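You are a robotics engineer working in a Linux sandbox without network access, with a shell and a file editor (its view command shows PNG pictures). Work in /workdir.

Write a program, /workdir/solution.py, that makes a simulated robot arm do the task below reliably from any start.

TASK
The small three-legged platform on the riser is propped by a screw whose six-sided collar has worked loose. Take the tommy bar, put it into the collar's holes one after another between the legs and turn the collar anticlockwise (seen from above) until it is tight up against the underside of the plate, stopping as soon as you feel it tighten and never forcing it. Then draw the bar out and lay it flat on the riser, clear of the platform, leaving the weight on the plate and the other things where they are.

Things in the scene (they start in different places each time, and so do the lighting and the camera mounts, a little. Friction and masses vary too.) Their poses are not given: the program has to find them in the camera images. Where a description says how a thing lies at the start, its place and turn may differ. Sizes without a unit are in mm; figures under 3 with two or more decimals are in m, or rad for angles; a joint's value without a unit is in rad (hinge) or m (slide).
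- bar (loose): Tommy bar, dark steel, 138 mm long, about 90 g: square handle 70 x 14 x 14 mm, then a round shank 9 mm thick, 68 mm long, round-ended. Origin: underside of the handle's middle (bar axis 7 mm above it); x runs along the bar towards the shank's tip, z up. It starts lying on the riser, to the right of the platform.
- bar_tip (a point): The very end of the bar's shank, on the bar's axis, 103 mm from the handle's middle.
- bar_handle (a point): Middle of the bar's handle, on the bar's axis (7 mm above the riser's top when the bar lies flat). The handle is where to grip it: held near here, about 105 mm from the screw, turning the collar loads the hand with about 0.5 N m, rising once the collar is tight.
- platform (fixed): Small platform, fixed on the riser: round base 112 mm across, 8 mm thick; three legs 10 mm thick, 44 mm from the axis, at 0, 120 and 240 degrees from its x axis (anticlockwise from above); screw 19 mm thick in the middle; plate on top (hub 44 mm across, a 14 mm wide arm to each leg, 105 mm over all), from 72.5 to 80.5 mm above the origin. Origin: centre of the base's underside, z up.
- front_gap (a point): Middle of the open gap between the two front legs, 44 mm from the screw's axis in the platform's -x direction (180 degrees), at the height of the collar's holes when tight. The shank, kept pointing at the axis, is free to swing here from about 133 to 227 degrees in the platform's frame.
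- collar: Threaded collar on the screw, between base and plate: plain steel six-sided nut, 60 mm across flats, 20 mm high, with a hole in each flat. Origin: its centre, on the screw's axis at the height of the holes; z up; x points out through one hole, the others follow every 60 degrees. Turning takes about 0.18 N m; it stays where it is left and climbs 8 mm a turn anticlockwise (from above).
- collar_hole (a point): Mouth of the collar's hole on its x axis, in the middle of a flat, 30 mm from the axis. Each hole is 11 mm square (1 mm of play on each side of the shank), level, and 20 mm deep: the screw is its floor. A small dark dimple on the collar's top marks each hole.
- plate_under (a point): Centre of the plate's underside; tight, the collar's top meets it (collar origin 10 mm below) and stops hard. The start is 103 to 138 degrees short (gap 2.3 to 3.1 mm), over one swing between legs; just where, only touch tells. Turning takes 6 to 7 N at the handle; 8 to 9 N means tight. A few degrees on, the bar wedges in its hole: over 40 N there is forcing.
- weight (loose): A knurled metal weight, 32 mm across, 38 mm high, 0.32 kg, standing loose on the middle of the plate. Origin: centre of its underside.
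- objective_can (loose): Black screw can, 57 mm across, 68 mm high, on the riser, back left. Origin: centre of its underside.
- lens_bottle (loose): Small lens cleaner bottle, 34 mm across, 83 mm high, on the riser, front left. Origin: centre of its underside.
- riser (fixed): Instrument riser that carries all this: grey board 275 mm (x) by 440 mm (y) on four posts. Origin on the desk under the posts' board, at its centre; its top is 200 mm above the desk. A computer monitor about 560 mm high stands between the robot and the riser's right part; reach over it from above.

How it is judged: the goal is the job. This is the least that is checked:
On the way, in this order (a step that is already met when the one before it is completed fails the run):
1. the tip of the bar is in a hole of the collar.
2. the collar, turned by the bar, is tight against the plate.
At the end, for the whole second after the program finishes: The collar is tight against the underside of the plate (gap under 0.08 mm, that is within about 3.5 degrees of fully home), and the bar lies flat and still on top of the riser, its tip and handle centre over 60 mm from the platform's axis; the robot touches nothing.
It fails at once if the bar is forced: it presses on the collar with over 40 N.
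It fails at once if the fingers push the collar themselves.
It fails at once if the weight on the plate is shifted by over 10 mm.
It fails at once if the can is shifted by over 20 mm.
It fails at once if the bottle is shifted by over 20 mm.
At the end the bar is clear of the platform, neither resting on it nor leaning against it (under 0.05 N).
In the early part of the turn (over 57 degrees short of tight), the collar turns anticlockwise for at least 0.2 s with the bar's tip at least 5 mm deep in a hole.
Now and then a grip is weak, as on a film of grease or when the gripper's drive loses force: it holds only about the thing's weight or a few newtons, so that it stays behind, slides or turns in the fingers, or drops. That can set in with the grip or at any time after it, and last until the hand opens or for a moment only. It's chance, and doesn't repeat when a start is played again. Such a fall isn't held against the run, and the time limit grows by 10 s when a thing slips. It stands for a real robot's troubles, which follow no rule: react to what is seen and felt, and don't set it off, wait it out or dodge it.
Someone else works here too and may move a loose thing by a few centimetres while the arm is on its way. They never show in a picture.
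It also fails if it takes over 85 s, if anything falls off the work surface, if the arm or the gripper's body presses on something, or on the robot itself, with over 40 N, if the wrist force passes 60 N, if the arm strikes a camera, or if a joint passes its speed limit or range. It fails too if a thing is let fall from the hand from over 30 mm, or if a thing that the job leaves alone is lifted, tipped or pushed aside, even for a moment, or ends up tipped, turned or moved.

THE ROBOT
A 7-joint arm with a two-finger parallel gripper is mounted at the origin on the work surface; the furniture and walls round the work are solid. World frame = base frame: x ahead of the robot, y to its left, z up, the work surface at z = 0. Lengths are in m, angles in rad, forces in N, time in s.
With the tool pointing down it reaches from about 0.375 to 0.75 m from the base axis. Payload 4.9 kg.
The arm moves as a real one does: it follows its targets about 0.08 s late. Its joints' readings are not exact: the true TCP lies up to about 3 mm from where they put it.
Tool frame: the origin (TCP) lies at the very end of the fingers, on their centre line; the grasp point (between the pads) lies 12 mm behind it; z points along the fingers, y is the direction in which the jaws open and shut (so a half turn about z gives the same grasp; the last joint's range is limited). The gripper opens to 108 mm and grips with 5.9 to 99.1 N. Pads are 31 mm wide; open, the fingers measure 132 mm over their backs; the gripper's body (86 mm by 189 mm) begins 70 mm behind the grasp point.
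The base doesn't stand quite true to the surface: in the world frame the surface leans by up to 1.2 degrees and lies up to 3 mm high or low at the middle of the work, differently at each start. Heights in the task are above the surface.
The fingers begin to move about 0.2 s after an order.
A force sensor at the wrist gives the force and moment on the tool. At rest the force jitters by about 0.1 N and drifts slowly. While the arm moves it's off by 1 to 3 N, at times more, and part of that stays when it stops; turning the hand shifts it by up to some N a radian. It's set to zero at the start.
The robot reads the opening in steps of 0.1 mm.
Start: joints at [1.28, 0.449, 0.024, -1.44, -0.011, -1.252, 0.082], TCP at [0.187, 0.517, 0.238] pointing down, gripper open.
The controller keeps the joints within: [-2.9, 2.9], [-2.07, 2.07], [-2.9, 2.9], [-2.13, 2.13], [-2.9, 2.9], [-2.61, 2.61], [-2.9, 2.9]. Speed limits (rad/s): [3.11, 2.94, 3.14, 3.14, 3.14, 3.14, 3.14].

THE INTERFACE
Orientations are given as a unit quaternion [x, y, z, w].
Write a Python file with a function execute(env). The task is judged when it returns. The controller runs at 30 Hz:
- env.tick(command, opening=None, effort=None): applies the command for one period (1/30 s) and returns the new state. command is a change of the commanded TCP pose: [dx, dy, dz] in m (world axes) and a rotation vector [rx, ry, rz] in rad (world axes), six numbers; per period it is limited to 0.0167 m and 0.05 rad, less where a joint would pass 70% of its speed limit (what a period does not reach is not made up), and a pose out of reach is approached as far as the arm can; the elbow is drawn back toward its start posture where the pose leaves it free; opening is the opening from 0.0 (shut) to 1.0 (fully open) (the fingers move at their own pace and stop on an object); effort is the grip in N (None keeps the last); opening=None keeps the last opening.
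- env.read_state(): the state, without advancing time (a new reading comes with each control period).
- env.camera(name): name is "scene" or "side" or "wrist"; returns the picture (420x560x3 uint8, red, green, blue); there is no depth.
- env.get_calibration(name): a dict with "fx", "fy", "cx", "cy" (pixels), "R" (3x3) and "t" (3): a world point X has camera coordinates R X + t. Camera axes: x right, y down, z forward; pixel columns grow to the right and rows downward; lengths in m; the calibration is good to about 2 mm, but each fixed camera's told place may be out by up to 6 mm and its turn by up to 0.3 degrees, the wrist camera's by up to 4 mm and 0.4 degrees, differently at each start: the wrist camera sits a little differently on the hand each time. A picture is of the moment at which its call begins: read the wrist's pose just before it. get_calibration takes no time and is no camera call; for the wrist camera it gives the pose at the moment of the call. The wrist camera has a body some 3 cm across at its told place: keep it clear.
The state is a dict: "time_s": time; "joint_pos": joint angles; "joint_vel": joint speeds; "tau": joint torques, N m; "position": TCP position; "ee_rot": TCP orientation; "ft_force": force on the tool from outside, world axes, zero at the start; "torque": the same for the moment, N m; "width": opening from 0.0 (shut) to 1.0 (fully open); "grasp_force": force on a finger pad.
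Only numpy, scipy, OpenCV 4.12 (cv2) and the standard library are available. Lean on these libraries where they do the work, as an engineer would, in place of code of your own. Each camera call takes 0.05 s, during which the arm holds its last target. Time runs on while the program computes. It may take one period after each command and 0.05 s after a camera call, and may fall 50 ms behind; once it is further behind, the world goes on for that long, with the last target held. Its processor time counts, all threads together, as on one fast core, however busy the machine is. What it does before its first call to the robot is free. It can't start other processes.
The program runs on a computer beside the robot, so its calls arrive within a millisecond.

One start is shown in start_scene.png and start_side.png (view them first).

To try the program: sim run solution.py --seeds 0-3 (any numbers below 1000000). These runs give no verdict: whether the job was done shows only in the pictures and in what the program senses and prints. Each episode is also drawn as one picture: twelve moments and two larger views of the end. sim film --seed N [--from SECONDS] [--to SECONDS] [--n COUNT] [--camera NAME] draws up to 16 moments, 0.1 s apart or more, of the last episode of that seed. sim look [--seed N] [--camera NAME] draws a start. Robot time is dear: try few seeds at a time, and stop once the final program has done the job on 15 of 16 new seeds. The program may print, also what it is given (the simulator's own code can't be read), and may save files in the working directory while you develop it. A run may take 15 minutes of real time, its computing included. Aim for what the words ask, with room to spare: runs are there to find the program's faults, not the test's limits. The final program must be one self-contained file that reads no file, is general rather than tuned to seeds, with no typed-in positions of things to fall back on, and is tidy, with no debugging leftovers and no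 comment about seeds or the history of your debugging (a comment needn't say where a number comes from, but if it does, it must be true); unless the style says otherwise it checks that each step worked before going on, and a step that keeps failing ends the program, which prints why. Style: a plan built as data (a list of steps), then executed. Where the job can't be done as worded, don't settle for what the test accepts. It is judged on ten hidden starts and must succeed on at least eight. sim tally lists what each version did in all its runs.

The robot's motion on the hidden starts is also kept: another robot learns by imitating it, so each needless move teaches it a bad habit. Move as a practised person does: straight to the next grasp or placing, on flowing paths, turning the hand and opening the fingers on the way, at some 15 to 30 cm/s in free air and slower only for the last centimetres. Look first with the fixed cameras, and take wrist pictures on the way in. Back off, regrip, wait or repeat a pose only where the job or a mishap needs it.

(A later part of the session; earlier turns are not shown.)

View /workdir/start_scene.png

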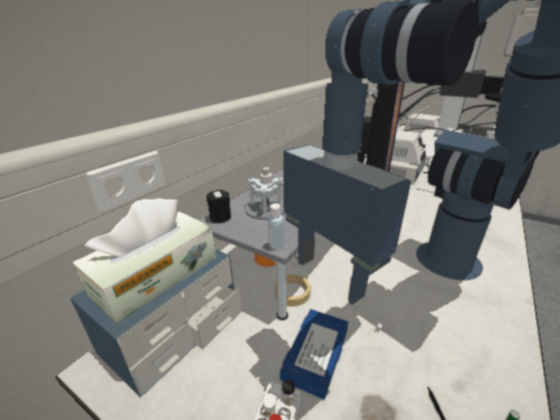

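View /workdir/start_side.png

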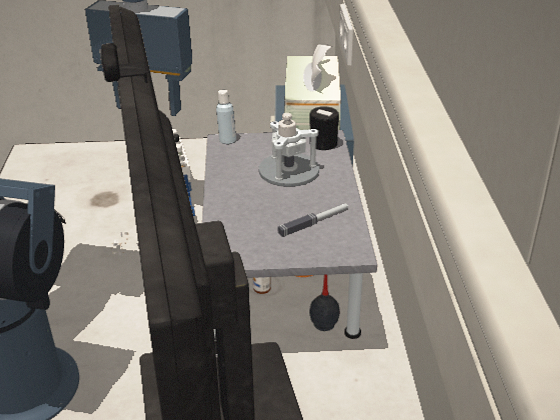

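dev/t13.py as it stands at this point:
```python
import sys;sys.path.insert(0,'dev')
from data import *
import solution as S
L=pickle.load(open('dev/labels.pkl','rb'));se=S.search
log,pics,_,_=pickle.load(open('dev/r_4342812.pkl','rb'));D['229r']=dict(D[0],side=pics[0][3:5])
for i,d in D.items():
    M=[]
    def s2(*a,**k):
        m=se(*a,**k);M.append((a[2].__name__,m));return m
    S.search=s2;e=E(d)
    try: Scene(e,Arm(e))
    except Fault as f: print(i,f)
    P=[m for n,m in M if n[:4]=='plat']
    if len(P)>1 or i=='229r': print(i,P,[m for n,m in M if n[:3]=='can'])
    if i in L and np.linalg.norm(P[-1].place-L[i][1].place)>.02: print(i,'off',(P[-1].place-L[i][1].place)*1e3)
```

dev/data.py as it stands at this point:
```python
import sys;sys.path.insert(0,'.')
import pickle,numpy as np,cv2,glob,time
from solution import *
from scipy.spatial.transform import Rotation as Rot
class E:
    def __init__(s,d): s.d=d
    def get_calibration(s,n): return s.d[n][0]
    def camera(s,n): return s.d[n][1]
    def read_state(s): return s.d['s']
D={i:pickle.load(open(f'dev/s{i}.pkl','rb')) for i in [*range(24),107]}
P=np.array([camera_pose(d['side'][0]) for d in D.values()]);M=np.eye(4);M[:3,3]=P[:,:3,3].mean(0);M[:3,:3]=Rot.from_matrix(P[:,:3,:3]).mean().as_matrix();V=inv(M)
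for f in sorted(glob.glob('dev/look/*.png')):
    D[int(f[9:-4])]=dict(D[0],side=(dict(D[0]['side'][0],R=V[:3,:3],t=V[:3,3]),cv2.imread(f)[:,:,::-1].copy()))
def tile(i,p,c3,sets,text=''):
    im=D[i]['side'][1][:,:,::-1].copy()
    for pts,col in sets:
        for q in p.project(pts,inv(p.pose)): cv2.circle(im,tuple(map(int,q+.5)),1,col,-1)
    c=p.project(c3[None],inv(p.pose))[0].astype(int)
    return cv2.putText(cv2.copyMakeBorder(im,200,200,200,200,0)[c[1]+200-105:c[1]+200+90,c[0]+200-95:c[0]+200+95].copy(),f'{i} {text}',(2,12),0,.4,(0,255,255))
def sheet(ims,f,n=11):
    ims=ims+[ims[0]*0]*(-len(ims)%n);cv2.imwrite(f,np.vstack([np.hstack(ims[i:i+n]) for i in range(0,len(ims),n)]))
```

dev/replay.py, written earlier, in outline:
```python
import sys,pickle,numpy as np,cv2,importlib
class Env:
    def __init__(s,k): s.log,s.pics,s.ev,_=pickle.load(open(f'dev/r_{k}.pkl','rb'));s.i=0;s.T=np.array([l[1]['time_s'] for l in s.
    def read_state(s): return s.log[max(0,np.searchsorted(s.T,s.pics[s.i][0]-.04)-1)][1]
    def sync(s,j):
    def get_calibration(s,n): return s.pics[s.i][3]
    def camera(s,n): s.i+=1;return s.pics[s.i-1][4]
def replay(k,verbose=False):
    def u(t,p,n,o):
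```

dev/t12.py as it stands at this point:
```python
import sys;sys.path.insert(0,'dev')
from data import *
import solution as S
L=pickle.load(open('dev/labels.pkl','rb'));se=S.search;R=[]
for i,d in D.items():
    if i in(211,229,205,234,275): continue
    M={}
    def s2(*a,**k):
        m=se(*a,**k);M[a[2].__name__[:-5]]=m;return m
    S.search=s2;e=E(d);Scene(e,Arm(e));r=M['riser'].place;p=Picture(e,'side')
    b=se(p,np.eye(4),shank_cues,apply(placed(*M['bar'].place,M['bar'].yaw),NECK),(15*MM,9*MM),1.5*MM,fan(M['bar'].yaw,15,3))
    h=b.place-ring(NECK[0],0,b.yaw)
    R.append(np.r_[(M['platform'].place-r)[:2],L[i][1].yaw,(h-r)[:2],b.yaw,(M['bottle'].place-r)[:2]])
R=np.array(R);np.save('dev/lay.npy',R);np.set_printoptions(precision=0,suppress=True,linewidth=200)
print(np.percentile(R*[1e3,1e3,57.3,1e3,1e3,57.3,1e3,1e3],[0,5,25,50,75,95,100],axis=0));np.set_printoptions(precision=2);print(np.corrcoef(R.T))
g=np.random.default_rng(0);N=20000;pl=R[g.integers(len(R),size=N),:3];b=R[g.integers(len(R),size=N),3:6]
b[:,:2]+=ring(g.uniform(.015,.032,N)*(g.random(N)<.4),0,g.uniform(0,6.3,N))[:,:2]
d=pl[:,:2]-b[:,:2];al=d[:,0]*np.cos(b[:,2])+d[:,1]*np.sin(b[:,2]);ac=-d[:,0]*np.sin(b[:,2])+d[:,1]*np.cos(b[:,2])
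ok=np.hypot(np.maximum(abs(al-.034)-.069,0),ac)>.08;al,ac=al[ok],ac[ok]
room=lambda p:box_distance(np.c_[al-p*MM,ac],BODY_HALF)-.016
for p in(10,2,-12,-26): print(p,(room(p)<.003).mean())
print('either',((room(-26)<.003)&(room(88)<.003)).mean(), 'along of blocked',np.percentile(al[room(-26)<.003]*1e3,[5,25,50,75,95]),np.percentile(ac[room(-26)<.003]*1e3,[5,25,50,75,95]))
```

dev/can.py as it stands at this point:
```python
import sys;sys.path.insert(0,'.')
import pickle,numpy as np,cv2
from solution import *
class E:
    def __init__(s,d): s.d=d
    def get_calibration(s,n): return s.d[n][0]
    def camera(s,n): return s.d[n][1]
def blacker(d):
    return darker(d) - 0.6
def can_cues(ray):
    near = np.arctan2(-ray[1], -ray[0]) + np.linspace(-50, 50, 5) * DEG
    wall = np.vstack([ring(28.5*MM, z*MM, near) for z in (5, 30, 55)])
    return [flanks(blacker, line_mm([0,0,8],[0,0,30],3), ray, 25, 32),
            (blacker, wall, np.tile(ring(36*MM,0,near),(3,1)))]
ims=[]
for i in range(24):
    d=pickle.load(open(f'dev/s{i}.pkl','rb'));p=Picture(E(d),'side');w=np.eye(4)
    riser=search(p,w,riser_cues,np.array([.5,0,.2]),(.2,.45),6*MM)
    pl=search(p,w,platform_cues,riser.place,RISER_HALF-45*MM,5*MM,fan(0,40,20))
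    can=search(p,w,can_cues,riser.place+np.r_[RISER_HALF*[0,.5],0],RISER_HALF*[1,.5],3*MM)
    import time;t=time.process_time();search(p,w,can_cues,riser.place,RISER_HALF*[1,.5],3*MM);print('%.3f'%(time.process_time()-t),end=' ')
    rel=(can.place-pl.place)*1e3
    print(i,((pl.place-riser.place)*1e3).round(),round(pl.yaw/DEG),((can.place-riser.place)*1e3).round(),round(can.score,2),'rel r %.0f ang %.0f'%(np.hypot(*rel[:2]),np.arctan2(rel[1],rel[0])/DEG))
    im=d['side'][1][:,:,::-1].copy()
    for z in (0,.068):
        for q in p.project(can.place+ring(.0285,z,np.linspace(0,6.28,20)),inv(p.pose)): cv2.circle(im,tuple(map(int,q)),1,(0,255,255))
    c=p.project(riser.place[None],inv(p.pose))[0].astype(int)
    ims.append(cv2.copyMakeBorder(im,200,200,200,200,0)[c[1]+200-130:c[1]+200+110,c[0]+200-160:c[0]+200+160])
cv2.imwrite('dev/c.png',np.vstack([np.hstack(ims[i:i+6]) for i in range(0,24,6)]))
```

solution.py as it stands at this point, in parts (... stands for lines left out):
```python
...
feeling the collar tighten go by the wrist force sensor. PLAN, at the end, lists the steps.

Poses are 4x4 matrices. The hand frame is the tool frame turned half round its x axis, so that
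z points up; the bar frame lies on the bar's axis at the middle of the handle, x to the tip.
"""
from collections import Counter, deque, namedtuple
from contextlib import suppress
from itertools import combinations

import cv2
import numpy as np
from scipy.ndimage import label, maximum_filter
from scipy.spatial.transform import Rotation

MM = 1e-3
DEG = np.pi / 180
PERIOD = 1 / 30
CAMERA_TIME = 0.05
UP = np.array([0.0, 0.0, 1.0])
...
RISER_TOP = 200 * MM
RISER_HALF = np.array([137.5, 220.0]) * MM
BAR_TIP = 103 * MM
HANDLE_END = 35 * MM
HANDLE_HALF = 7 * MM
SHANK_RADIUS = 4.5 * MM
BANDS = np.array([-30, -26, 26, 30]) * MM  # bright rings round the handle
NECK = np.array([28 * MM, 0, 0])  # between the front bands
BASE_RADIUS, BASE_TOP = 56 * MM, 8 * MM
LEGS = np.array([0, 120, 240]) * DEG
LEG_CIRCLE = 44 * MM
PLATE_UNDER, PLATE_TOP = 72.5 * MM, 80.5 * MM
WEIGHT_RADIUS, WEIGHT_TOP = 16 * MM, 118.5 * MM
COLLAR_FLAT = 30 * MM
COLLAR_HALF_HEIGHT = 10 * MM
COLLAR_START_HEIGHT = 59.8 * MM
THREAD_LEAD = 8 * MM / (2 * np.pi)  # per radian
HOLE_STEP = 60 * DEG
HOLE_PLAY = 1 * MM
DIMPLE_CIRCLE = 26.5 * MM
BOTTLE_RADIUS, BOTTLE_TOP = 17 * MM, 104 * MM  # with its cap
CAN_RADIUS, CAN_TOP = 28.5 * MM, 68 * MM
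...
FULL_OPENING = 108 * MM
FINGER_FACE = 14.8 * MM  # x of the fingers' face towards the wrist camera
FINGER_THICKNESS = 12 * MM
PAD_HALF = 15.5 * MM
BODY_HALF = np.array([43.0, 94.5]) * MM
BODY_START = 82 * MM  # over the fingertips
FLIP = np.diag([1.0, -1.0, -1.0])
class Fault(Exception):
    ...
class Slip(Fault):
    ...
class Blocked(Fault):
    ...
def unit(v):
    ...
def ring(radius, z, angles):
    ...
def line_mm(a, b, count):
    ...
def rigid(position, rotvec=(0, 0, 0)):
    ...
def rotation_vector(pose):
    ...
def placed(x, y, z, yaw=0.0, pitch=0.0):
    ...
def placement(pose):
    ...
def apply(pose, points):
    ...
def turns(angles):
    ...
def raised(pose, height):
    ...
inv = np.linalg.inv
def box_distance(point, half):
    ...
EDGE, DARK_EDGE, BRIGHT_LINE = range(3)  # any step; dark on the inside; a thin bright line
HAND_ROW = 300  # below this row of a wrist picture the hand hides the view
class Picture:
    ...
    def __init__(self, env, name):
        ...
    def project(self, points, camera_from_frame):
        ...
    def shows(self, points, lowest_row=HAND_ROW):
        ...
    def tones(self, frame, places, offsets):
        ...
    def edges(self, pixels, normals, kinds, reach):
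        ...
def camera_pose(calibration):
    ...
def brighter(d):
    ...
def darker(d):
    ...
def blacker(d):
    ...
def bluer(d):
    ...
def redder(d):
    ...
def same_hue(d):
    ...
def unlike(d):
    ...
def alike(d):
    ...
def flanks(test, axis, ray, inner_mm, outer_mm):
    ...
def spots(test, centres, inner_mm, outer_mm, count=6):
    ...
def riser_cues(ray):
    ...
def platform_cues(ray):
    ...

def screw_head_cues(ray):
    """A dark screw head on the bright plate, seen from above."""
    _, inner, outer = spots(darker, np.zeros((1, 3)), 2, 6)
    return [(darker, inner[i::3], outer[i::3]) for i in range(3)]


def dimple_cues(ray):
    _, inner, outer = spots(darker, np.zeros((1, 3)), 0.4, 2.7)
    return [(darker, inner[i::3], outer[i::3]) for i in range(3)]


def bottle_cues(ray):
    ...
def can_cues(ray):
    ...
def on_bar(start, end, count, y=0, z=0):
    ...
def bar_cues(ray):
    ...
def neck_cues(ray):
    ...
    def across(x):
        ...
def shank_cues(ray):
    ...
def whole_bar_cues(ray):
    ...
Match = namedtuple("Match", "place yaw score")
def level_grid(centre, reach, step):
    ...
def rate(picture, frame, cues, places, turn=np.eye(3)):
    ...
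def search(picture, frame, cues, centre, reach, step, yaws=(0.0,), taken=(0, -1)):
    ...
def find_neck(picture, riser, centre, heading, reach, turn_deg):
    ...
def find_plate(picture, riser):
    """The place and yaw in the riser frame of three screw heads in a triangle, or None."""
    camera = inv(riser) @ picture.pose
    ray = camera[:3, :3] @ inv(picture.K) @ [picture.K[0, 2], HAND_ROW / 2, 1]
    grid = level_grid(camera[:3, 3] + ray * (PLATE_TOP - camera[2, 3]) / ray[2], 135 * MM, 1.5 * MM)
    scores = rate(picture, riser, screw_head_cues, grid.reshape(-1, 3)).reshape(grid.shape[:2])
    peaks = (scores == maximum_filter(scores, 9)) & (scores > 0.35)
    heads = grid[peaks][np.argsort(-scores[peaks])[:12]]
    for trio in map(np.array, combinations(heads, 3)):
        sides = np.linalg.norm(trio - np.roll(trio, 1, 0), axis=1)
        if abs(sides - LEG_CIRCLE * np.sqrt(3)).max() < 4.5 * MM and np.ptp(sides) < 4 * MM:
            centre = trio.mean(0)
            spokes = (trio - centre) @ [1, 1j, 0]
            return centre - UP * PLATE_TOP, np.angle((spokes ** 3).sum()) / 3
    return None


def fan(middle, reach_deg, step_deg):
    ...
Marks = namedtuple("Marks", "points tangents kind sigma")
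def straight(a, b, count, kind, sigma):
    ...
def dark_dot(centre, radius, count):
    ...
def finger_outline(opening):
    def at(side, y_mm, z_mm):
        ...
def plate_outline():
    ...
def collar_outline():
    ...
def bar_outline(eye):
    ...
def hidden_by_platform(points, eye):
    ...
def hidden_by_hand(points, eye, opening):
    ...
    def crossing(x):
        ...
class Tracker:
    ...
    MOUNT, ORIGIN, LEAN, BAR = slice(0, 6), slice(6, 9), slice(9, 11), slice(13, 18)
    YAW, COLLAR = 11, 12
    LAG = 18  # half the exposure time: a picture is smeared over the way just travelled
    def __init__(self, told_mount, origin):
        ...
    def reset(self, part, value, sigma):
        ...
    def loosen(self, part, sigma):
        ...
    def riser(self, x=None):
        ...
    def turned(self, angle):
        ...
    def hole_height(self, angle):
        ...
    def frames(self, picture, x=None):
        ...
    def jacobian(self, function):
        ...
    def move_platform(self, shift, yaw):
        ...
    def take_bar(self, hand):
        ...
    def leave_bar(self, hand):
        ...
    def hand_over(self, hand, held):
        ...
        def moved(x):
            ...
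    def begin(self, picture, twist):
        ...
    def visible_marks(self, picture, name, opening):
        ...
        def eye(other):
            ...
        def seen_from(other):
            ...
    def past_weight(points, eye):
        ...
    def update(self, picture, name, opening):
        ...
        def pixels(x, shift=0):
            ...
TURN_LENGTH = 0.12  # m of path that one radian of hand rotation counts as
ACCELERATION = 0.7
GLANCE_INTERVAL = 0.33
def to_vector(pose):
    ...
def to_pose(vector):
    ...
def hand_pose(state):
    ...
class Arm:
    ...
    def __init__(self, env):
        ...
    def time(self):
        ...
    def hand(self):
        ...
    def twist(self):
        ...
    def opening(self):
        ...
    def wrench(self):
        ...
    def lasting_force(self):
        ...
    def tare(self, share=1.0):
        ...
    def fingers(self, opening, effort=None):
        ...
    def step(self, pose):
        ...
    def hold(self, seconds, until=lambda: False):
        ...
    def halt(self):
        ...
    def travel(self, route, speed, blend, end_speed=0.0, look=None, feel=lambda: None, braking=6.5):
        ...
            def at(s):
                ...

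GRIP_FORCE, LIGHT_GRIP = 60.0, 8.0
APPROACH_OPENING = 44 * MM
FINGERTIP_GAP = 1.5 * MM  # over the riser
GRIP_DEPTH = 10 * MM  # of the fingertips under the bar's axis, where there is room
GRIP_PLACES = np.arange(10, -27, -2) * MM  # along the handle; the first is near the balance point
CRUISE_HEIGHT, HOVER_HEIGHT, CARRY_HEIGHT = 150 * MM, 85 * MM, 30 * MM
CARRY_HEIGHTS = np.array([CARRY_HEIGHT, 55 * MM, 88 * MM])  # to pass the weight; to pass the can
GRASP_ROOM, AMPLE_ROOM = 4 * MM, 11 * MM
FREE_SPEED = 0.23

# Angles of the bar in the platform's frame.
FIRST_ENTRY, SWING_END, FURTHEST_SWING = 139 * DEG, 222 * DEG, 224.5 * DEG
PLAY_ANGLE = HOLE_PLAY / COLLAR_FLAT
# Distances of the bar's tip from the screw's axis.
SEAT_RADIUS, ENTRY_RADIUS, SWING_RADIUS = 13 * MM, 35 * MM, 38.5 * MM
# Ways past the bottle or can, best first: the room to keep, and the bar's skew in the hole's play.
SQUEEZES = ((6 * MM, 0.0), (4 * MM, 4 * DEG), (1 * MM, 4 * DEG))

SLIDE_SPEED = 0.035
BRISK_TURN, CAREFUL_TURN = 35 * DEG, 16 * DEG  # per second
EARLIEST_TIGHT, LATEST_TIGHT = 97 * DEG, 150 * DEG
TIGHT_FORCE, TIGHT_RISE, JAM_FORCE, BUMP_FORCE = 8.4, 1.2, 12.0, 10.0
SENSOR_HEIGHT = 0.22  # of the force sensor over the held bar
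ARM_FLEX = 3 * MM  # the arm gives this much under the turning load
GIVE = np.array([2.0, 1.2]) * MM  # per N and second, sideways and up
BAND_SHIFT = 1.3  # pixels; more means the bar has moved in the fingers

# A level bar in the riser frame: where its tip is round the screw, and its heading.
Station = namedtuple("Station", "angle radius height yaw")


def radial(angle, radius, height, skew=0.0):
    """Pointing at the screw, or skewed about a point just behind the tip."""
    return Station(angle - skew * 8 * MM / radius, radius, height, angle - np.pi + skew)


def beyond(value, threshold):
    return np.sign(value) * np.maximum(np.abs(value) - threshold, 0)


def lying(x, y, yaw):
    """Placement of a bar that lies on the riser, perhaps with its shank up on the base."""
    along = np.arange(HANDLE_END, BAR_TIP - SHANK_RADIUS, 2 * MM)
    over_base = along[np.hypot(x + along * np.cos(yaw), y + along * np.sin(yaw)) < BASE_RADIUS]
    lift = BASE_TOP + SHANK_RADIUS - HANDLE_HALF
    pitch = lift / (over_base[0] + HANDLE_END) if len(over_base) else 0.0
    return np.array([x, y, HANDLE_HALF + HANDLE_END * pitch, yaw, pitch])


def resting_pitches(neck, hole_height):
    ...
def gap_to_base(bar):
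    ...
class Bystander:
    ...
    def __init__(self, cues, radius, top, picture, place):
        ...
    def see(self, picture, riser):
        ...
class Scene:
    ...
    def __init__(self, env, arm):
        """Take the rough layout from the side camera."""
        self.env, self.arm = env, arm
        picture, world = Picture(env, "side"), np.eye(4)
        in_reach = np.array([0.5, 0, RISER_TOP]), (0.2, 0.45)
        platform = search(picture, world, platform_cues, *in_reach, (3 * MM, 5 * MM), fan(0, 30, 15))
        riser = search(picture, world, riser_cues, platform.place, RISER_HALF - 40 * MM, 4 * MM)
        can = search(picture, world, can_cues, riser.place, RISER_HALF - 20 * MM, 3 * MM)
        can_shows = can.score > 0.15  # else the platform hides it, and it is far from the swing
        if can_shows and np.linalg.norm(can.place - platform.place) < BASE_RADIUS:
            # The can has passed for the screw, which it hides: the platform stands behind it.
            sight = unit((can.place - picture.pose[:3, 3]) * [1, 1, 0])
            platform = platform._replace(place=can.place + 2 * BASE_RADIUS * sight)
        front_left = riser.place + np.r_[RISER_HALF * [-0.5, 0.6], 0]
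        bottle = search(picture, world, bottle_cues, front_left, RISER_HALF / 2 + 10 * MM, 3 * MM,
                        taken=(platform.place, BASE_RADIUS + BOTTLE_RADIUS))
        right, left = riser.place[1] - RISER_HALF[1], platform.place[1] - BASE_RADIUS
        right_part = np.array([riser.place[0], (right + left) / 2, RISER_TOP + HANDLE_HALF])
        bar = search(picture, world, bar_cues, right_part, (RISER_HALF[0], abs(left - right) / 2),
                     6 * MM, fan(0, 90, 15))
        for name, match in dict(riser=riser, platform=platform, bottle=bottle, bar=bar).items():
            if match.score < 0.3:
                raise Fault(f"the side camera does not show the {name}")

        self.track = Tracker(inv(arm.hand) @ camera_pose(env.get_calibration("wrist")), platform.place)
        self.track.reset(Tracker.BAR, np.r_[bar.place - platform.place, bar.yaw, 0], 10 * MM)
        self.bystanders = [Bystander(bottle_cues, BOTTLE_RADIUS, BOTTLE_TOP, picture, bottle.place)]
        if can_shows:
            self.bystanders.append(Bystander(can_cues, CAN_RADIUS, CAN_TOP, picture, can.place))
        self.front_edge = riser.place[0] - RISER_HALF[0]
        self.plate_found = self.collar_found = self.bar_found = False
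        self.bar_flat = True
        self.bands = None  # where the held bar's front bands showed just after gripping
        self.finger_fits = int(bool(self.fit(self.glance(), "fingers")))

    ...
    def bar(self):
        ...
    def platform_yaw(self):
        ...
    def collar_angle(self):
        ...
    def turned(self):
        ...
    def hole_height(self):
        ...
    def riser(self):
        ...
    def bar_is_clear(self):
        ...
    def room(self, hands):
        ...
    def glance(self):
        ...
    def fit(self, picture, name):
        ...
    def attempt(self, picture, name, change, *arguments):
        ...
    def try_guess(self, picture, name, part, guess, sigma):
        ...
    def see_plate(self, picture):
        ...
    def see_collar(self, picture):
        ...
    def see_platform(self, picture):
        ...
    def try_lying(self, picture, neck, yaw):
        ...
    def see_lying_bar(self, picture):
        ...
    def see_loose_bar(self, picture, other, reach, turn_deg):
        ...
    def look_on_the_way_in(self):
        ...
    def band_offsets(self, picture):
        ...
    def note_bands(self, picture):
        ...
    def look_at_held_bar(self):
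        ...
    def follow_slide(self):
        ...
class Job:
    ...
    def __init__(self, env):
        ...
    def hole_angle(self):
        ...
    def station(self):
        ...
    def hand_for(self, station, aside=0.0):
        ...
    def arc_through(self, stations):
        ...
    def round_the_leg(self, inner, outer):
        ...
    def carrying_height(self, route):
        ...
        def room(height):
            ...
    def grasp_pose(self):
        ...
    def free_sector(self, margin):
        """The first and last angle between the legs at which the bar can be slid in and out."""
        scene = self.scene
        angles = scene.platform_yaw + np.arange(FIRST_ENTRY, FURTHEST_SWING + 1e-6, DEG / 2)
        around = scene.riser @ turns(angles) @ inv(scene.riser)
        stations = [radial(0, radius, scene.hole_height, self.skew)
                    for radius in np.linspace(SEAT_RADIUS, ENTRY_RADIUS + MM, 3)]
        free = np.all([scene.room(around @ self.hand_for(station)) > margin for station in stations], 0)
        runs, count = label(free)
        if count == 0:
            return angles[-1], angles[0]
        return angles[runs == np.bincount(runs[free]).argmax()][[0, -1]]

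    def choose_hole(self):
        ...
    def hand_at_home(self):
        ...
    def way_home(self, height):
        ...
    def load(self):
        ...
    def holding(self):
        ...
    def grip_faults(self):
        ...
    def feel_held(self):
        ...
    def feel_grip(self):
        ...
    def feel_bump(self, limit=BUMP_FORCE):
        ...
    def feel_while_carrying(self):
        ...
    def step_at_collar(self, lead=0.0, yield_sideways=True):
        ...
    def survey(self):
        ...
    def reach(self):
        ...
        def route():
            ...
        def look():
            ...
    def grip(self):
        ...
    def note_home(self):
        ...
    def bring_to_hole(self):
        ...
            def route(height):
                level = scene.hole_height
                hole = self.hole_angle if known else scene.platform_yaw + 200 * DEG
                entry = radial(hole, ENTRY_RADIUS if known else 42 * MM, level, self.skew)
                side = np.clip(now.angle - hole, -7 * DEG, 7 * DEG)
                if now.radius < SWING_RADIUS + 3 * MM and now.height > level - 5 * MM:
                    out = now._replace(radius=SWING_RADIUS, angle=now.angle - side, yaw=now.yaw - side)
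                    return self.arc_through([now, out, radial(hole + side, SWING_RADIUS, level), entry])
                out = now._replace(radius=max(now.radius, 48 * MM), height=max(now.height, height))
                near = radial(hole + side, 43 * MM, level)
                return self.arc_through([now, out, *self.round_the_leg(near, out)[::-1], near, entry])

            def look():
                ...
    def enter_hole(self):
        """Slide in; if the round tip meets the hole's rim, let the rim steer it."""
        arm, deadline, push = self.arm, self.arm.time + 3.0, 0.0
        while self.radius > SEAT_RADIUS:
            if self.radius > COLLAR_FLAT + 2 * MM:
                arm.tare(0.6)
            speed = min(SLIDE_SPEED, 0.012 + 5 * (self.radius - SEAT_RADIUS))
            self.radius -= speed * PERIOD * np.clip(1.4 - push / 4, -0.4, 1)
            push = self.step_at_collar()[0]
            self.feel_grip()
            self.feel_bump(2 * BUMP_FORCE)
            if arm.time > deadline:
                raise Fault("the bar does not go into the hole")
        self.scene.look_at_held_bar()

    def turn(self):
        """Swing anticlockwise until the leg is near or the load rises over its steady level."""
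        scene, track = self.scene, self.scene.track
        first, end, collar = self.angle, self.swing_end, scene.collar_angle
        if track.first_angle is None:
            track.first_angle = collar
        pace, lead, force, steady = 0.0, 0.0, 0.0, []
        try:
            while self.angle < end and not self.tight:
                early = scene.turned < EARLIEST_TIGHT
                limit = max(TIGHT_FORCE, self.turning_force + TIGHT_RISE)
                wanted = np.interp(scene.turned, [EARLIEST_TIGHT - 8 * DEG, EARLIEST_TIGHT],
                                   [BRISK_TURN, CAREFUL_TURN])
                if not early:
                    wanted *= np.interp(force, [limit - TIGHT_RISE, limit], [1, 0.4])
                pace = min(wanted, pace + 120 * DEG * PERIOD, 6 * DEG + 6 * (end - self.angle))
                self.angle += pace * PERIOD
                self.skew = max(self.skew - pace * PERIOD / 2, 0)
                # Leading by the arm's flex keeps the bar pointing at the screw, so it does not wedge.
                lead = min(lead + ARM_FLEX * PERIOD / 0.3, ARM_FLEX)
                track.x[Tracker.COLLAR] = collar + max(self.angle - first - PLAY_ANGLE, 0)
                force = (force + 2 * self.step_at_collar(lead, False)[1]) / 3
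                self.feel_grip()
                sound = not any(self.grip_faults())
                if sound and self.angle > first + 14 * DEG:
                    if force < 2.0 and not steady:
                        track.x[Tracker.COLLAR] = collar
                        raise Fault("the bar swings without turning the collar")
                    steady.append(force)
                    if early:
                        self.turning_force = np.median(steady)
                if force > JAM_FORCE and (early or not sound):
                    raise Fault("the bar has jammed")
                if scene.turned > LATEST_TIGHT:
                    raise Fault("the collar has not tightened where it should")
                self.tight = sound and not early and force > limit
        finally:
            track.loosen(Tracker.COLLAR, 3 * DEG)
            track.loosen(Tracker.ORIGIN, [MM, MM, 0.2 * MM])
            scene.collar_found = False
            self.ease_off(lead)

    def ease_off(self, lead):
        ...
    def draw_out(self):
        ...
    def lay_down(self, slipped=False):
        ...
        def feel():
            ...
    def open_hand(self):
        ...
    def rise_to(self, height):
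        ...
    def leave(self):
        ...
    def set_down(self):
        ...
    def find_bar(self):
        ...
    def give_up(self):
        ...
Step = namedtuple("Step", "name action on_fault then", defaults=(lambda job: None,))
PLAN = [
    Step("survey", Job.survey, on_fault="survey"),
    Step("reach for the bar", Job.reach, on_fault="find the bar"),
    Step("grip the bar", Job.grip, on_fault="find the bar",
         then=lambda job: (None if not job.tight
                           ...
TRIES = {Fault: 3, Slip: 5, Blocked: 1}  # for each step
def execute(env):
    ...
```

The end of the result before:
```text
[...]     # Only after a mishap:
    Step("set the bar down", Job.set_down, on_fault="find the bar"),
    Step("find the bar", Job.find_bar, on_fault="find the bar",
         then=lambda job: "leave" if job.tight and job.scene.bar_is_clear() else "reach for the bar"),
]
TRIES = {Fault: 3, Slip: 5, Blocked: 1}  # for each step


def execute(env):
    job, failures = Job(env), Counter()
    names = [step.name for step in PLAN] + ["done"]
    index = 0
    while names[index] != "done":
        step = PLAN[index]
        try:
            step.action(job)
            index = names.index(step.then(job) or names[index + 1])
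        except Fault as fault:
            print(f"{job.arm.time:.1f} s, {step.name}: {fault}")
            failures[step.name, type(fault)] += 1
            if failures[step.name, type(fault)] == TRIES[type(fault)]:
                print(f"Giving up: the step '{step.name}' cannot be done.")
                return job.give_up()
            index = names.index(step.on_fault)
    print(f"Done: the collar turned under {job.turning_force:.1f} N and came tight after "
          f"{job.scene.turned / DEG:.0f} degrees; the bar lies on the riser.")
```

```bash
cd /workdir && python3 - <<'E'
s=open('solution.py').read()
def rep(a,b,n=1):
    global s
    assert s.count(a)==n,(a,s.count(a))
    s=s.replace(a,b)
rep('''        can_shows = can.score > 0.15  # else the platform hides it, and it is far from the swing
        if can_shows and np.linalg.norm(can.place - platform.place) < BASE_RADIUS:
''','''        overlap = np.linalg.norm(can.place - platform.place) < BASE_RADIUS
        can_shows = can.score > (0.35 if overlap else 0.15)  # a hidden can is far from the swing
        if can_shows and overlap:
''')
rep("88 * MM])  # to pass the weight; to pass the can","88 * MM])  # usual; over the weight; over the can")
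open('solution.py','w').write(s)
E
python3 dev/t13.py | cut -c1-150; md5sum solution.py; sim run solution.py --seeds 110-115
```

```text
20 off [  3.5 -23.    0. ]
229 off [-44.5 -65.    0. ]
229r [Match(place=array([0.447, 0.29 , 0.2  ]), yaw=np.float64(-0.5235987755982988), score=np.float32(0.34934005))] [Match(place=array([0.469, 0.245, 
2bb6c9a3a03c3e3e064c2bb80b51d580  solution.py
seed 110: ran (22.22 s, 0.25 s of it while the program computed)
  peaks (forces smoothed over 0.04 s; joint_speed as a share of its limit): {'wrist_N': 9.79, 'joint_speed': 0.55}
  printed:
    Done: the collar turned under 6.7 N and came tight after 107 degrees; the bar lies on the riser.
seed 111: ran (20.0 s, 0.28 s of it while the program computed)
  peaks (forces smoothed over 0.04 s; joint_speed as a share of its limit): {'wrist_N': 9.41, 'joint_speed': 0.56}
  printed:
    Done: the collar turned under 6.9 N and came tight after 134 degrees; the bar lies on the riser.
seed 112: ran (18.92 s, 0.4 s of it while the program computed)
  peaks (forces smoothed over 0.04 s; joint_speed as a share of its limit): {'wrist_N': 7.21, 'joint_speed': 0.45}
  printed:
    3.4 s, reach for the bar: the wrist camera has not shown the platform
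    14.3 s, bring it to a hole: the bottle or the can stands in the way of the swing
    Giving up: the step 'bring it to a hole' cannot be done.
seed 113: ran (21.57 s, 0.27 s of it while the program computed)
  peaks (forces smoothed over 0.04 s; joint_speed as a share of its limit): {'wrist_N': 9.46, 'joint_speed': 0.6}
  printed:
    4.2 s, bring it to a hole: the bar could only be gripped awkwardly where it was
    Done: the collar turned under 7.1 N and came tight after 103 degrees; the bar lies on the riser.
seed 114: ran (19.17 s, 0.15 s of it while the program computed)
  peaks (forces smoothed over 0.04 s; joint_speed as a share of its limit): {'wrist_N': 9.88, 'joint_speed': 0.59}
  printed:
    Done: the collar turned under 6.9 N and came tight after 115 degrees; the bar lies on the riser.
seed 115: ran (23.82 s, 0.28 s of it while the program computed)
  peaks (forces smoothed over 0.04 s; joint_speed as a share of its limit): {'wrist_N': 9.66, 'joint_speed': 0.57}
  printed:
    Done: the collar turned under 7.0 N and came tight after 133 degrees; the bar lies on the riser.
seed 110 drawn, picture: /workdir/pics/film_71_110.png
seed 111 drawn, picture: /workdir/pics/film_71_111.png
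seed 112 drawn, picture: /workdir/pics/film_71_112.png
seed 113 drawn, picture: /workdir/pics/film_71_113.png
seed 114 drawn, picture: /workdir/pics/film_71_114.png
seed 115 drawn, picture: /workdir/pics/film_71_115.png
6 run
```

View /workdir/pics/film_71_112.png

```bash
cd /workdir && f=$(sim film --seed 112 --from 0.8 --to 7.5 --n 16 --camera wrist | sed 's/picture: //'); cp $f dev/a.png; f=$(sim look --seed 112 --camera side | sed 's/picture: //'); mv $f dev/look/112.png; python3 - <<'E'
import sys;sys.path.insert(0,'dev')
from data import *
import solution as S
se=S.search
def s2(*a,**k):
    m=se(*a,**k);print(a[2].__name__,m);return m
S.search=s2;e=E(D[112]);Scene(e,Arm(e))
cv2.imwrite('dev/b.png',cv2.resize(cv2.imread('dev/look/112.png')[70:310,180:400],None,fx=3,fy=3,interpolation=cv2.INTER_CUBIC))
E
```

View /workdir/dev/a.png

View /workdir/dev/b.png

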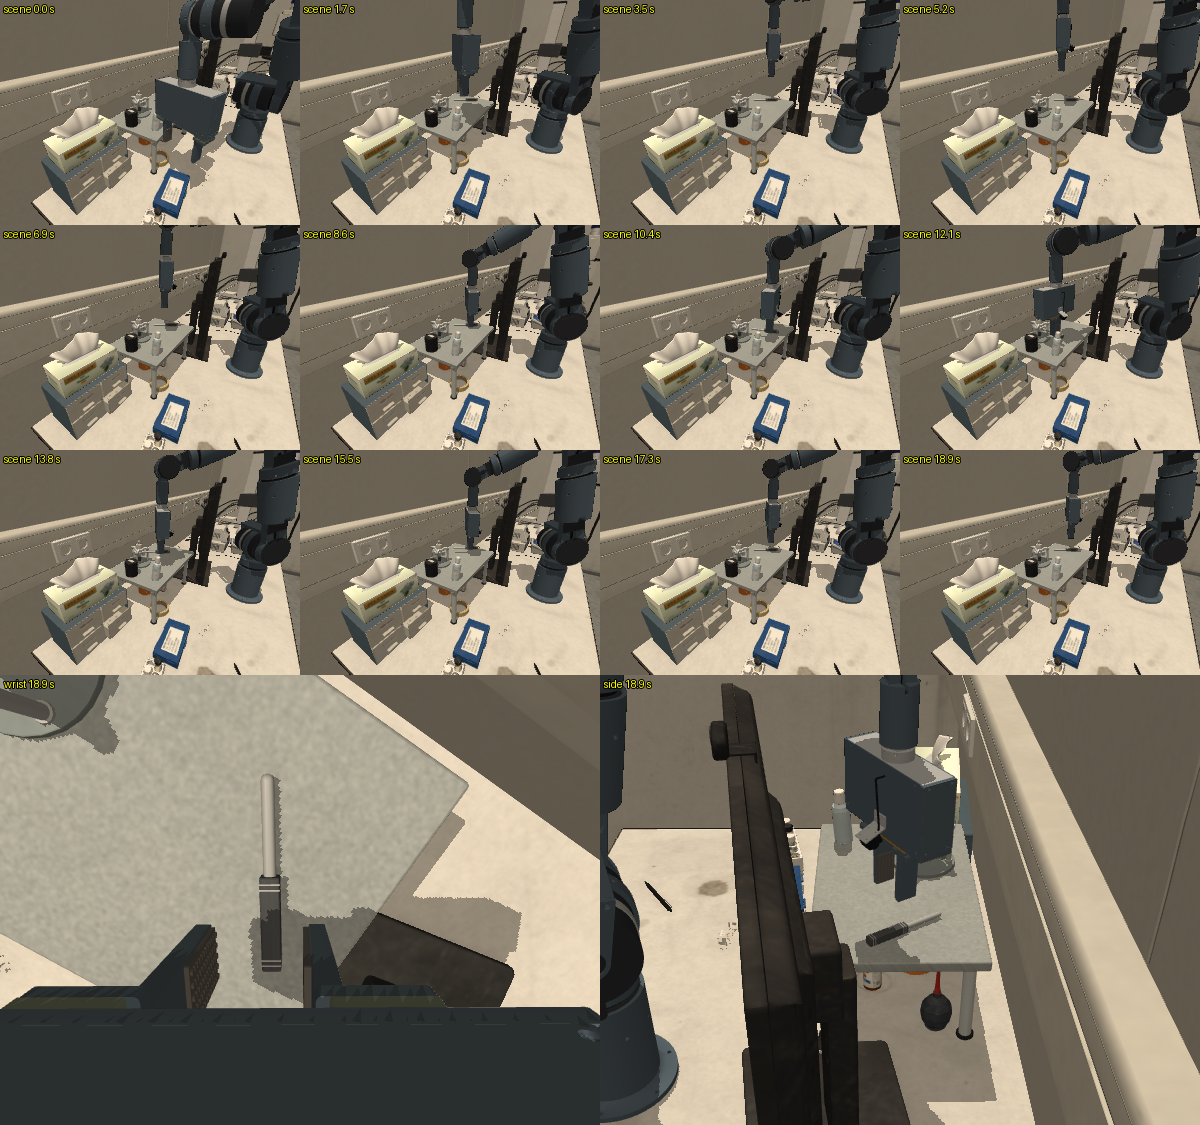

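```text
platform_cues Match(place=array([0.498, 0.345, 0.2  ]), yaw=np.float64(-0.2617993877991494), score=np.float32(0.6136976))
riser_cues Match(place=array([0.4445, 0.273 , 0.2   ]), yaw=0.0, score=np.float32(0.48629302))
can_cues Match(place=array([0.462, 0.448, 0.2  ]), yaw=0.0, score=np.float32(0.24745898))
bottle_cues Match(place=array([0.348, 0.432, 0.2  ]), yaw=0.0, score=np.float32(0.5287576))
bar_cues Match(place=array([0.415, 0.107, 0.207]), yaw=np.float64(0.5235987755982988), score=np.float32(0.7106686))
```

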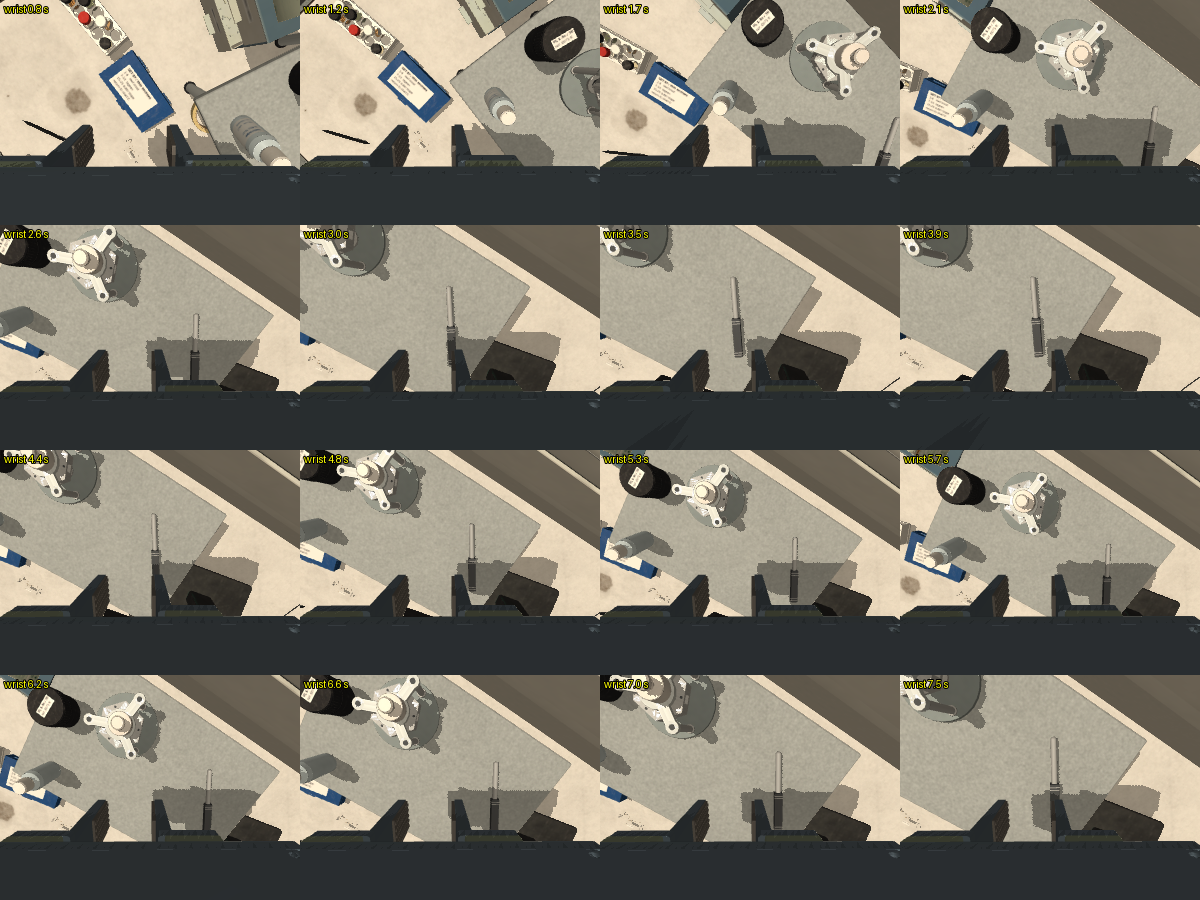

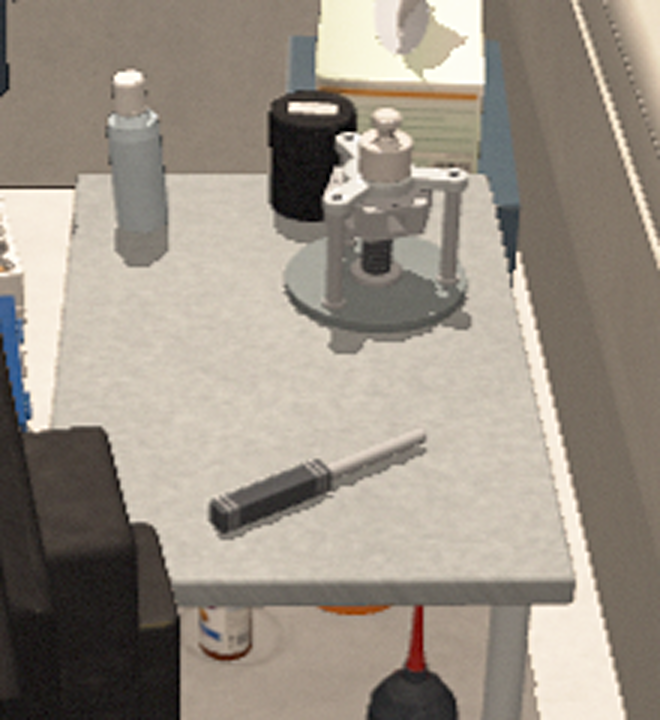

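```bash
cd /workdir && cat > dev/rec_short.py <<'E'
exec(open('/workdir/dev/rec.py').read())
class Stop(Exception): pass
def INJECT(s,k):
    if s.log and s.log[-1][1]['time_s']>3.3: raise Stop
    return k
E
sim run dev/rec_short.py --seeds 112 | grep -E "key|reach "; cat > dev/mc.py <<'E'
import numpy as np
R=np.load('dev/lay.npy');g=np.random.default_rng(0);N=4000
pl=R[g.integers(len(R),size=N),:3];pl[:,2]=np.radians(g.uniform(-15,15,N));bo=R[g.integers(len(R),size=N),6:8];bo=bo[:]
ok=bo[:,1]>.12;pl,bo=pl[ok],bo[ok];q=(bo-pl[:,:2])*1e3;ok=np.hypot(*q.T)>85;pl,q=pl[ok],q[ok]
A=np.arange(135,225,.5)
def room(q,yaw,r0,r1,skew):
    a=np.radians(A)+yaw;out=np.full(len(A),1e3)
    for r in np.linspace(r0,r1,3):
        t=np.c_[np.cos(a),np.sin(a)]*r;d=q-t;b=a+np.radians(skew);al=d[:,0]*np.cos(b)+d[:,1]*np.sin(b);ac=-d[:,0]*np.sin(b)+d[:,1]*np.cos(b)
        for c,hl,h in((103,35,7),(93,15.5,19)): out=np.minimum(out,np.hypot(np.maximum(abs(al-c)-hl,0),np.maximum(abs(ac)-h,0))-17)
    return out
res=[]
for p,v in zip(pl,q):
    m=1.5;slide=room(v,p[2],13,36,4)>m;slide&=A>=139
    s0=slide[A>=162.5].all()
    seat=room(v,p[2],13,13,0)>m
    sl2=(slide|(room(v,p[2],13,36,-4)>m))&(A>=139)
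    # a repeatable 60 degree stroke: in at a, out at a+62
    s1=any(sl2[i] and seat[i+8:i+125].all() and sl2[i+124] for i in range(len(A)-124))
    res.append((s0,s0 or s1,np.hypot(*v),np.degrees(np.arctan2(v[1],v[0])-p[2])))
res=np.array(res);print(res[:,:2].mean(0));b=res[res[:,1]==0];print(np.percentile(b[:,2:],[5,25,50,75,95],axis=0))
E
python3 dev/mc.py
```

```text
      3.3 reach  plat [485. 322. 202.] yaw -8 bottle [array([338., 397.]), array([453., 428.])] bar [ -65.8 -228.7    7.    32.4   -0. ] minroom 40.4
    key 4419552 lag 9.3 bands max 0.00 misfits [(9, 'plate')]
[0.96699923 0.96955743]
[[ 93.55995846 147.20587169]
 [115.14873127 150.90373895]
 [126.82665335 153.64137399]
 [147.00639321 157.51608499]
 [161.31940485 162.17228065]]
```

```bash
cd /workdir && cat >> dev/mc.py <<'E'
for sk,r0 in((0,13),(4,13),(10,19),(15,21.5),(20,23)):
    print(sk,np.mean([(room(v,p[2],r0,36,sk)>2.5)[A>=161.5].all() for p,v in zip(pl,q)]))
E
python3 dev/mc.py | tail -5; cat > dev/t14.py <<'E'
import sys;sys.path.insert(0,'dev');sys.path.insert(0,'.')
from replay import *
from solution import *
import glob
for f in sorted(glob.glob('dev/r_*.pkl')):
    k=f[6:-4];e=Env(k);j=S.Job(e);j.survey();c=j.scene;G=c.glance;ps=[]
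    def g():
        p=G();ps.append(p);return p
    c.glance=g
    while e.i<len(e.pics) and e.pics[e.i][1].startswith('reach'):
        e.sync(j);c.look_on_the_way_in()
    out=[]
    for n,p in enumerate(ps):
        heads=ring(LEG_CIRCLE,PLATE_TOP,LEGS+c.platform_yaw)
        if not p.shows(apply(c.riser,heads)): continue
        camera = inv(c.riser) @ p.pose
        ray = camera[:3, :3] @ inv(p.K) @ [p.K[0, 2], HAND_ROW / 2, 1]
        grid = level_grid(camera[:3, 3] + ray * (PLATE_TOP - camera[2, 3]) / ray[2], 135 * MM, 1.5 * MM)
        sc = rate(p, c.riser, screw_head_cues, grid.reshape(-1, 3)).reshape(grid.shape[:2])
        pk = (sc == maximum_filter(sc, 9)) & (sc > 0.2);o=np.argsort(-sc[pk]);H=grid[pk][o];v=sc[pk][o]
        d=np.linalg.norm(H[None]-heads[:,None],axis=2)
        out.append('%d:%s%s'%(n,[(int(i),round(float(v[i]),2)) if d[a,i]<.005 else None for a,i in enumerate(d.argmin(1))],'+' if find_plate(p,c.riser) else '-'))
    print(k,*out)
E
python3 dev/t14.py
```

```text
0 0.9388590432335636
4 0.9580455359426964
10 0.9787669480685597
15 0.9892555640828856
20 0.9948836019442313
4149349 4:[(1, 0.79), (2, 0.79), (0, 0.8)]+ 5:[(0, 0.8), (1, 0.79), (2, 0.79)]+ 6:[(3, 0.78), (1, 0.8), (2, 0.79)]+
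4215090 4:[(3, 0.77), (2, 0.79), (5, 0.76)]+ 5:[(3, 0.75), (0, 0.8), (1, 0.79)]+
4234253 3:[None, (0, 0.75), (1, 0.75)]- 4:[(0, 0.74), (2, 0.72), (1, 0.73)]+ 5:[(0, 0.73), (1, 0.72), (2, 0.71)]+
4247135 4:[(1, 0.73), (2, 0.73), (3, 0.72)]+ 5:[(1, 0.73), (2, 0.72), (0, 0.74)]+ 6:[(1, 0.73), (0, 0.76), (3, 0.73)]+
4291396 4:[(1, 0.8), (5, 0.77), (3, 0.79)]+ 5:[(3, 0.78), (2, 0.78), (0, 0.82)]+
4305810 3:[(9, 0.62), (6, 0.64), (5, 0.64)]+ 4:[(12, 0.57), (4, 0.63), (5, 0.62)]- 5:[(2, 0.66), (5, 0.64), (6, 0.64)]+
4307066 4:[(0, 0.79), (4, 0.76), (2, 0.77)]+ 5:[(1, 0.78), (0, 0.8), (2, 0.78)]+ 6:[(0, 0.79), (1, 0.79), (2, 0.78)]+
4308590 3:[None, (1, 0.78), (0, 0.8)]- 4:[(8, 0.78), (9, 0.77), (7, 0.79)]+ 5:[(3, 0.75), (1, 0.78), (0, 0.8)]+
4310452 4:[(3, 0.71), (1, 0.72), (0, 0.74)]+ 5:[(0, 0.71), (3, 0.68), (1, 0.7)]+ 6:[(1, 0.71), (0, 0.74), (2, 0.7)]+
4341428 4:[(2, 0.79), (4, 0.79), (3, 0.79)]+ 5:[(3, 0.79), (4, 0.78), (1, 0.79)]+ 6:[(2, 0.79), (3, 0.79), (4, 0.78)]+
4342812 3:[None, None, (17, 0.58)]- 4:[None, (84, 0.33), (122, 0.25)]+ 5:[(129, 0.21), None, None]+
4358156 3:[(0, 0.75), (1, 0.75), None]- 4:[(2, 0.75), (1, 0.75), (0, 0.77)]+ 5:[(2, 0.73), (3, 0.73), (1, 0.76)]+
4379525 3:[(0, 0.78), (2, 0.77), (1, 0.78)]+ 4:[(2, 0.76), (0, 0.77), (1, 0.77)]+ 5:[(2, 0.77), (1, 0.78), (0, 0.78)]+
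4392474 3:[(3, 0.74), (1, 0.78), (0, 0.8)]+ 4:[(6, 0.77), (9, 0.75), (8, 0.75)]+ 5:[(2, 0.75), (1, 0.79), (0, 0.82)]+ 6:[(2, 0.79), (0, 0.81), (1, 0.81)]+
4410369 3:[None, (2, 0.79), (1, 0.79)]- 4:[(0, 0.78), (3, 0.76), (39, 0.5)]- 5:[(0, 0.78), (1, 0.78), (2, 0.76)]+
4419552 4:[(13, 0.59), (15, 0.58), (10, 0.64)]- 5:[(6, 0.58), (8, 0.57), (10, 0.56)]+ 6:[(4, 0.6), (5, 0.59), (1, 0.62)]+
4422867 4:[(3, 0.76), (1, 0.77), (0, 0.77)]+ 5:[(2, 0.76), (0, 0.78), (1, 0.77)]+
4423507 3:[(1, 0.75), (2, 0.75), (3, 0.73)]+ 4:[(2, 0.71), (1, 0.73), (0, 0.74)]+
4437815 3:[None, (4, 0.75), (1, 0.78)]- 4:[(2, 0.75), (4, 0.73), (1, 0.76)]+ 5:[(3, 0.74), (0, 0.79), (2, 0.74)]+
4452701 4:[(38, 0.51), (33, 0.53), (24, 0.56)]- 5:[(10, 0.53), (3, 0.57), (6, 0.55)]+
```

```bash
cd /workdir && cp solution.py dev/v4.py && python3 - <<'E'
s=open('solution.py').read()
def rep(a,b,n=1):
    global s
    assert s.count(a)==n,(a,s.count(a))
    s=s.replace(a,b)
def cut(a,b,new):
    global s
    i=s.index(a);j=s.index(b,i);s=s[:i]+new+s[j:]
rep('''def dimple_cues(''','''def plate_cues(ray):
    """The three heads, with the plate's arms bright and alike all the way to each."""
    heads = ring(LEG_CIRCLE, PLATE_TOP, LEGS)
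    arms = [ring(line_mm(27, 37, 3), PLATE_TOP, leg) for leg in LEGS]
    return ([spots(darker, head[None], 1, 6) for head in heads]
            + [(brighter, arm, np.tile(head, (3, 1))) for arm, head in zip(arms, heads)]
            + [(alike, np.vstack(arms), np.roll(np.vstack(arms), 3, 0))])


def dimple_cues(''')
cut('''    heads = grid[peaks][np.argsort''','''def fan(''','''    heads = grid[peaks][np.argsort(-scores[peaks])[:60]]
    side = np.triu(abs(cdist(heads, heads) - LEG_CIRCLE * np.sqrt(3)) < 4 * MM)
    best = Match(None, None, 0.3)
    for trio in heads[np.argwhere(side[:, :, None] & side[:, None, :] & side[None, :, :])]:
        place = trio.mean(0) * [1, 1, 0]
        yaw = np.angle((((trio - place) @ [1, 1j, 0]) ** 3).sum()) / 3
        score = rate(picture, riser, plate_cues, place[None], placed(0, 0, 0, yaw)[:3, :3])[0]
        if score > best.score:
            best = Match(place, yaw, score)
    return None if best.place is None else best[:2]


''')
rep("from itertools import combinations\n","")
rep("from scipy.spatial.transform","from scipy.spatial.distance import cdist\nfrom scipy.spatial.transform")
rep('''SQUEEZES = ((6 * MM, 0.0), (4 * MM, 4 * DEG), (1 * MM, 4 * DEG))
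''','''SQUEEZES = np.array([(6, 0), (6, 4), (5, 10), (4, 15), (1.5, 15)]) * [MM, DEG]
SKEW_PLAY = 1.2 * MM  # how much of the play across a hole a skewed bar takes up
''')
cut('''def radial(''','''def beyond(''','''def radial(angle, radius, height, skew=0.0):
    """Pointing at the screw, or skewed so as to lie across the middle of the hole's play."""
    aside = SHANK_RADIUS * np.sin(skew) + min(skew * 8 * MM, SKEW_PLAY / 2)
    return Station(angle - aside / radius, radius, height, angle - np.pi + skew)


def seat_radius(skew):
    """The more the bar is skewed, the less deep it can go."""
    play = SKEW_PLAY - SHANK_RADIUS * (1 / np.cos(skew) - 1)
    return max(SEAT_RADIUS, COLLAR_FLAT - SHANK_RADIUS - play / np.tan(skew + 1e-6))


''')
rep("np.linspace(SEAT_RADIUS, ENTRY_RADIUS + MM, 3)","np.linspace(seat_radius(self.skew), ENTRY_RADIUS + MM, 3)")
rep('''                    return self.arc_through([now, out, radial(hole + side, SWING_RADIUS, level), entry])
''','''                    near = radial(hole + side, SWING_RADIUS, level, self.skew)
                    return self.arc_through([now, out, near, entry])
''')
rep("near = radial(hole + side, 43 * MM, level)","near = radial(hole + side, 43 * MM, level, self.skew)")
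rep('''        arm, deadline, push = self.arm, self.arm.time + 3.0, 0.0
        while self.radius > SEAT_RADIUS:
''','''        arm, seat, deadline, push = self.arm, seat_radius(self.skew), self.arm.time + 3.0, 0.0
        while self.radius > seat:
''')
rep("5 * (self.radius - SEAT_RADIUS))","5 * (self.radius - seat))")
rep('''                self.skew = max(self.skew - pace * PERIOD / 2, 0)
''','''                self.skew = max(self.skew - pace * PERIOD / 2, 0)
                self.radius = max(seat_radius(self.skew), self.radius - SLIDE_SPEED * PERIOD)
''')
open('solution.py','w').write(s)
t=open('dev/t14.py').read()
t=t[:t.index("        camera = inv")]+'''        t0=time.process_time();r=find_plate(p,c.riser);dt=time.process_time()-t0
        out.append('%d:%s(%.0fms)'%(n,None if r is None else ('%.1f/%.2f'%(np.linalg.norm(r[0])*1e3,rate(p,c.riser,plate_cues,r[0][None],placed(0,0,0,r[1])[:3,:3])[0])),dt*1e3))
    fp=[n for n,p in enumerate(ps) if (r:=find_plate(p,c.riser)) and np.linalg.norm(r[0])>.012]
    print(k,(c.track.x[6:9]*1e3).round(),*out,'false',fp)
'''
open('dev/t14.py','w').write('import time\n'+t)
E
python3 dev/t14.py
```

```text
4149349 [476. 258. 206.] 4:0.9/0.72(14ms) 5:1.0/0.71(14ms) 6:0.4/0.72(15ms) false [0, 1, 7]
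4215090 [504. 261. 203.] 4:26.6/0.60(18ms) 5:0.7/0.53(21ms) false [0, 3, 4]
4234253 [490. 349. 201.] 3:None(13ms) 4:1.8/0.69(13ms) 5:1.4/0.68(13ms) false [0, 1, 8]
4247135 [234. 416. 203.] false [0, 1, 2, 4, 5, 6, 8]
4291396 [498. 299. 206.] 4:1.3/0.73(15ms) 5:0.4/0.69(16ms) false [0, 2, 8]
4305810 [437. 273. 200.] 3:2.4/0.47(17ms) 4:1.7/0.45(15ms) 5:0.4/0.47(16ms) false [1, 2]
4307066 [469. 212. 204.] 4:1.7/0.44(16ms) 5:74.9/0.47(17ms) 6:0.4/0.53(15ms) false [0, 1, 5, 7]
4308590 [489. 312. 206.] 3:None(15ms) 4:0.5/0.72(16ms) 5:0.6/0.72(16ms) false [0, 1, 2]
4310452 [443. 267. 202.] 4:1.2/0.66(15ms) 5:0.8/0.65(13ms) 6:0.1/0.62(14ms) false []
4341428 [462. 233. 203.] 4:2.1/0.72(15ms) 5:1.2/0.72(14ms) 6:0.6/0.72(15ms) false [0, 1, 8]
4342812 [479. 357. 201.] 3:None(15ms) 4:28.0/0.71(16ms) 5:25.9/0.58(16ms) false [0, 1, 2, 4, 5, 9]
4358156 [439. 224. 202.] 3:None(15ms) 4:1.4/0.65(14ms) 5:0.4/0.62(17ms) false [0, 7]
4379525 [454. 327. 204.] 3:2.7/0.71(15ms) 4:0.9/0.48(14ms) 5:1.7/0.50(14ms) false [0, 1]
4392474 [465. 252. 205.] 3:2.1/0.73(16ms) 4:1.9/0.71(15ms) 5:0.4/0.67(15ms) 6:0.6/0.58(15ms) false [0, 1, 7]
4410369 [247. 440. 201.] 2:None(15ms) false [0, 4, 5, 6]
4419552 [485. 323. 201.] 4:3.6/0.68(15ms) 5:3.3/0.66(14ms) 6:1.7/0.69(15ms) false [0, 1]
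4422867 [492. 244. 206.] 4:1.5/0.71(15ms) 5:0.6/0.71(15ms) false [0, 1]
4423507 [458. 316. 202.] 3:2.1/0.71(17ms) 4:0.5/0.70(14ms) false [0, 1, 2]
4437815 [485. 322. 203.] 3:None(16ms) 4:1.2/0.71(15ms) 5:1.3/0.72(16ms) false [0, 1, 2, 8, 9]
4452701 [201. 486. 205.] 2:None(14ms) 3:None(14ms) false [0, 4, 5, 7]
```

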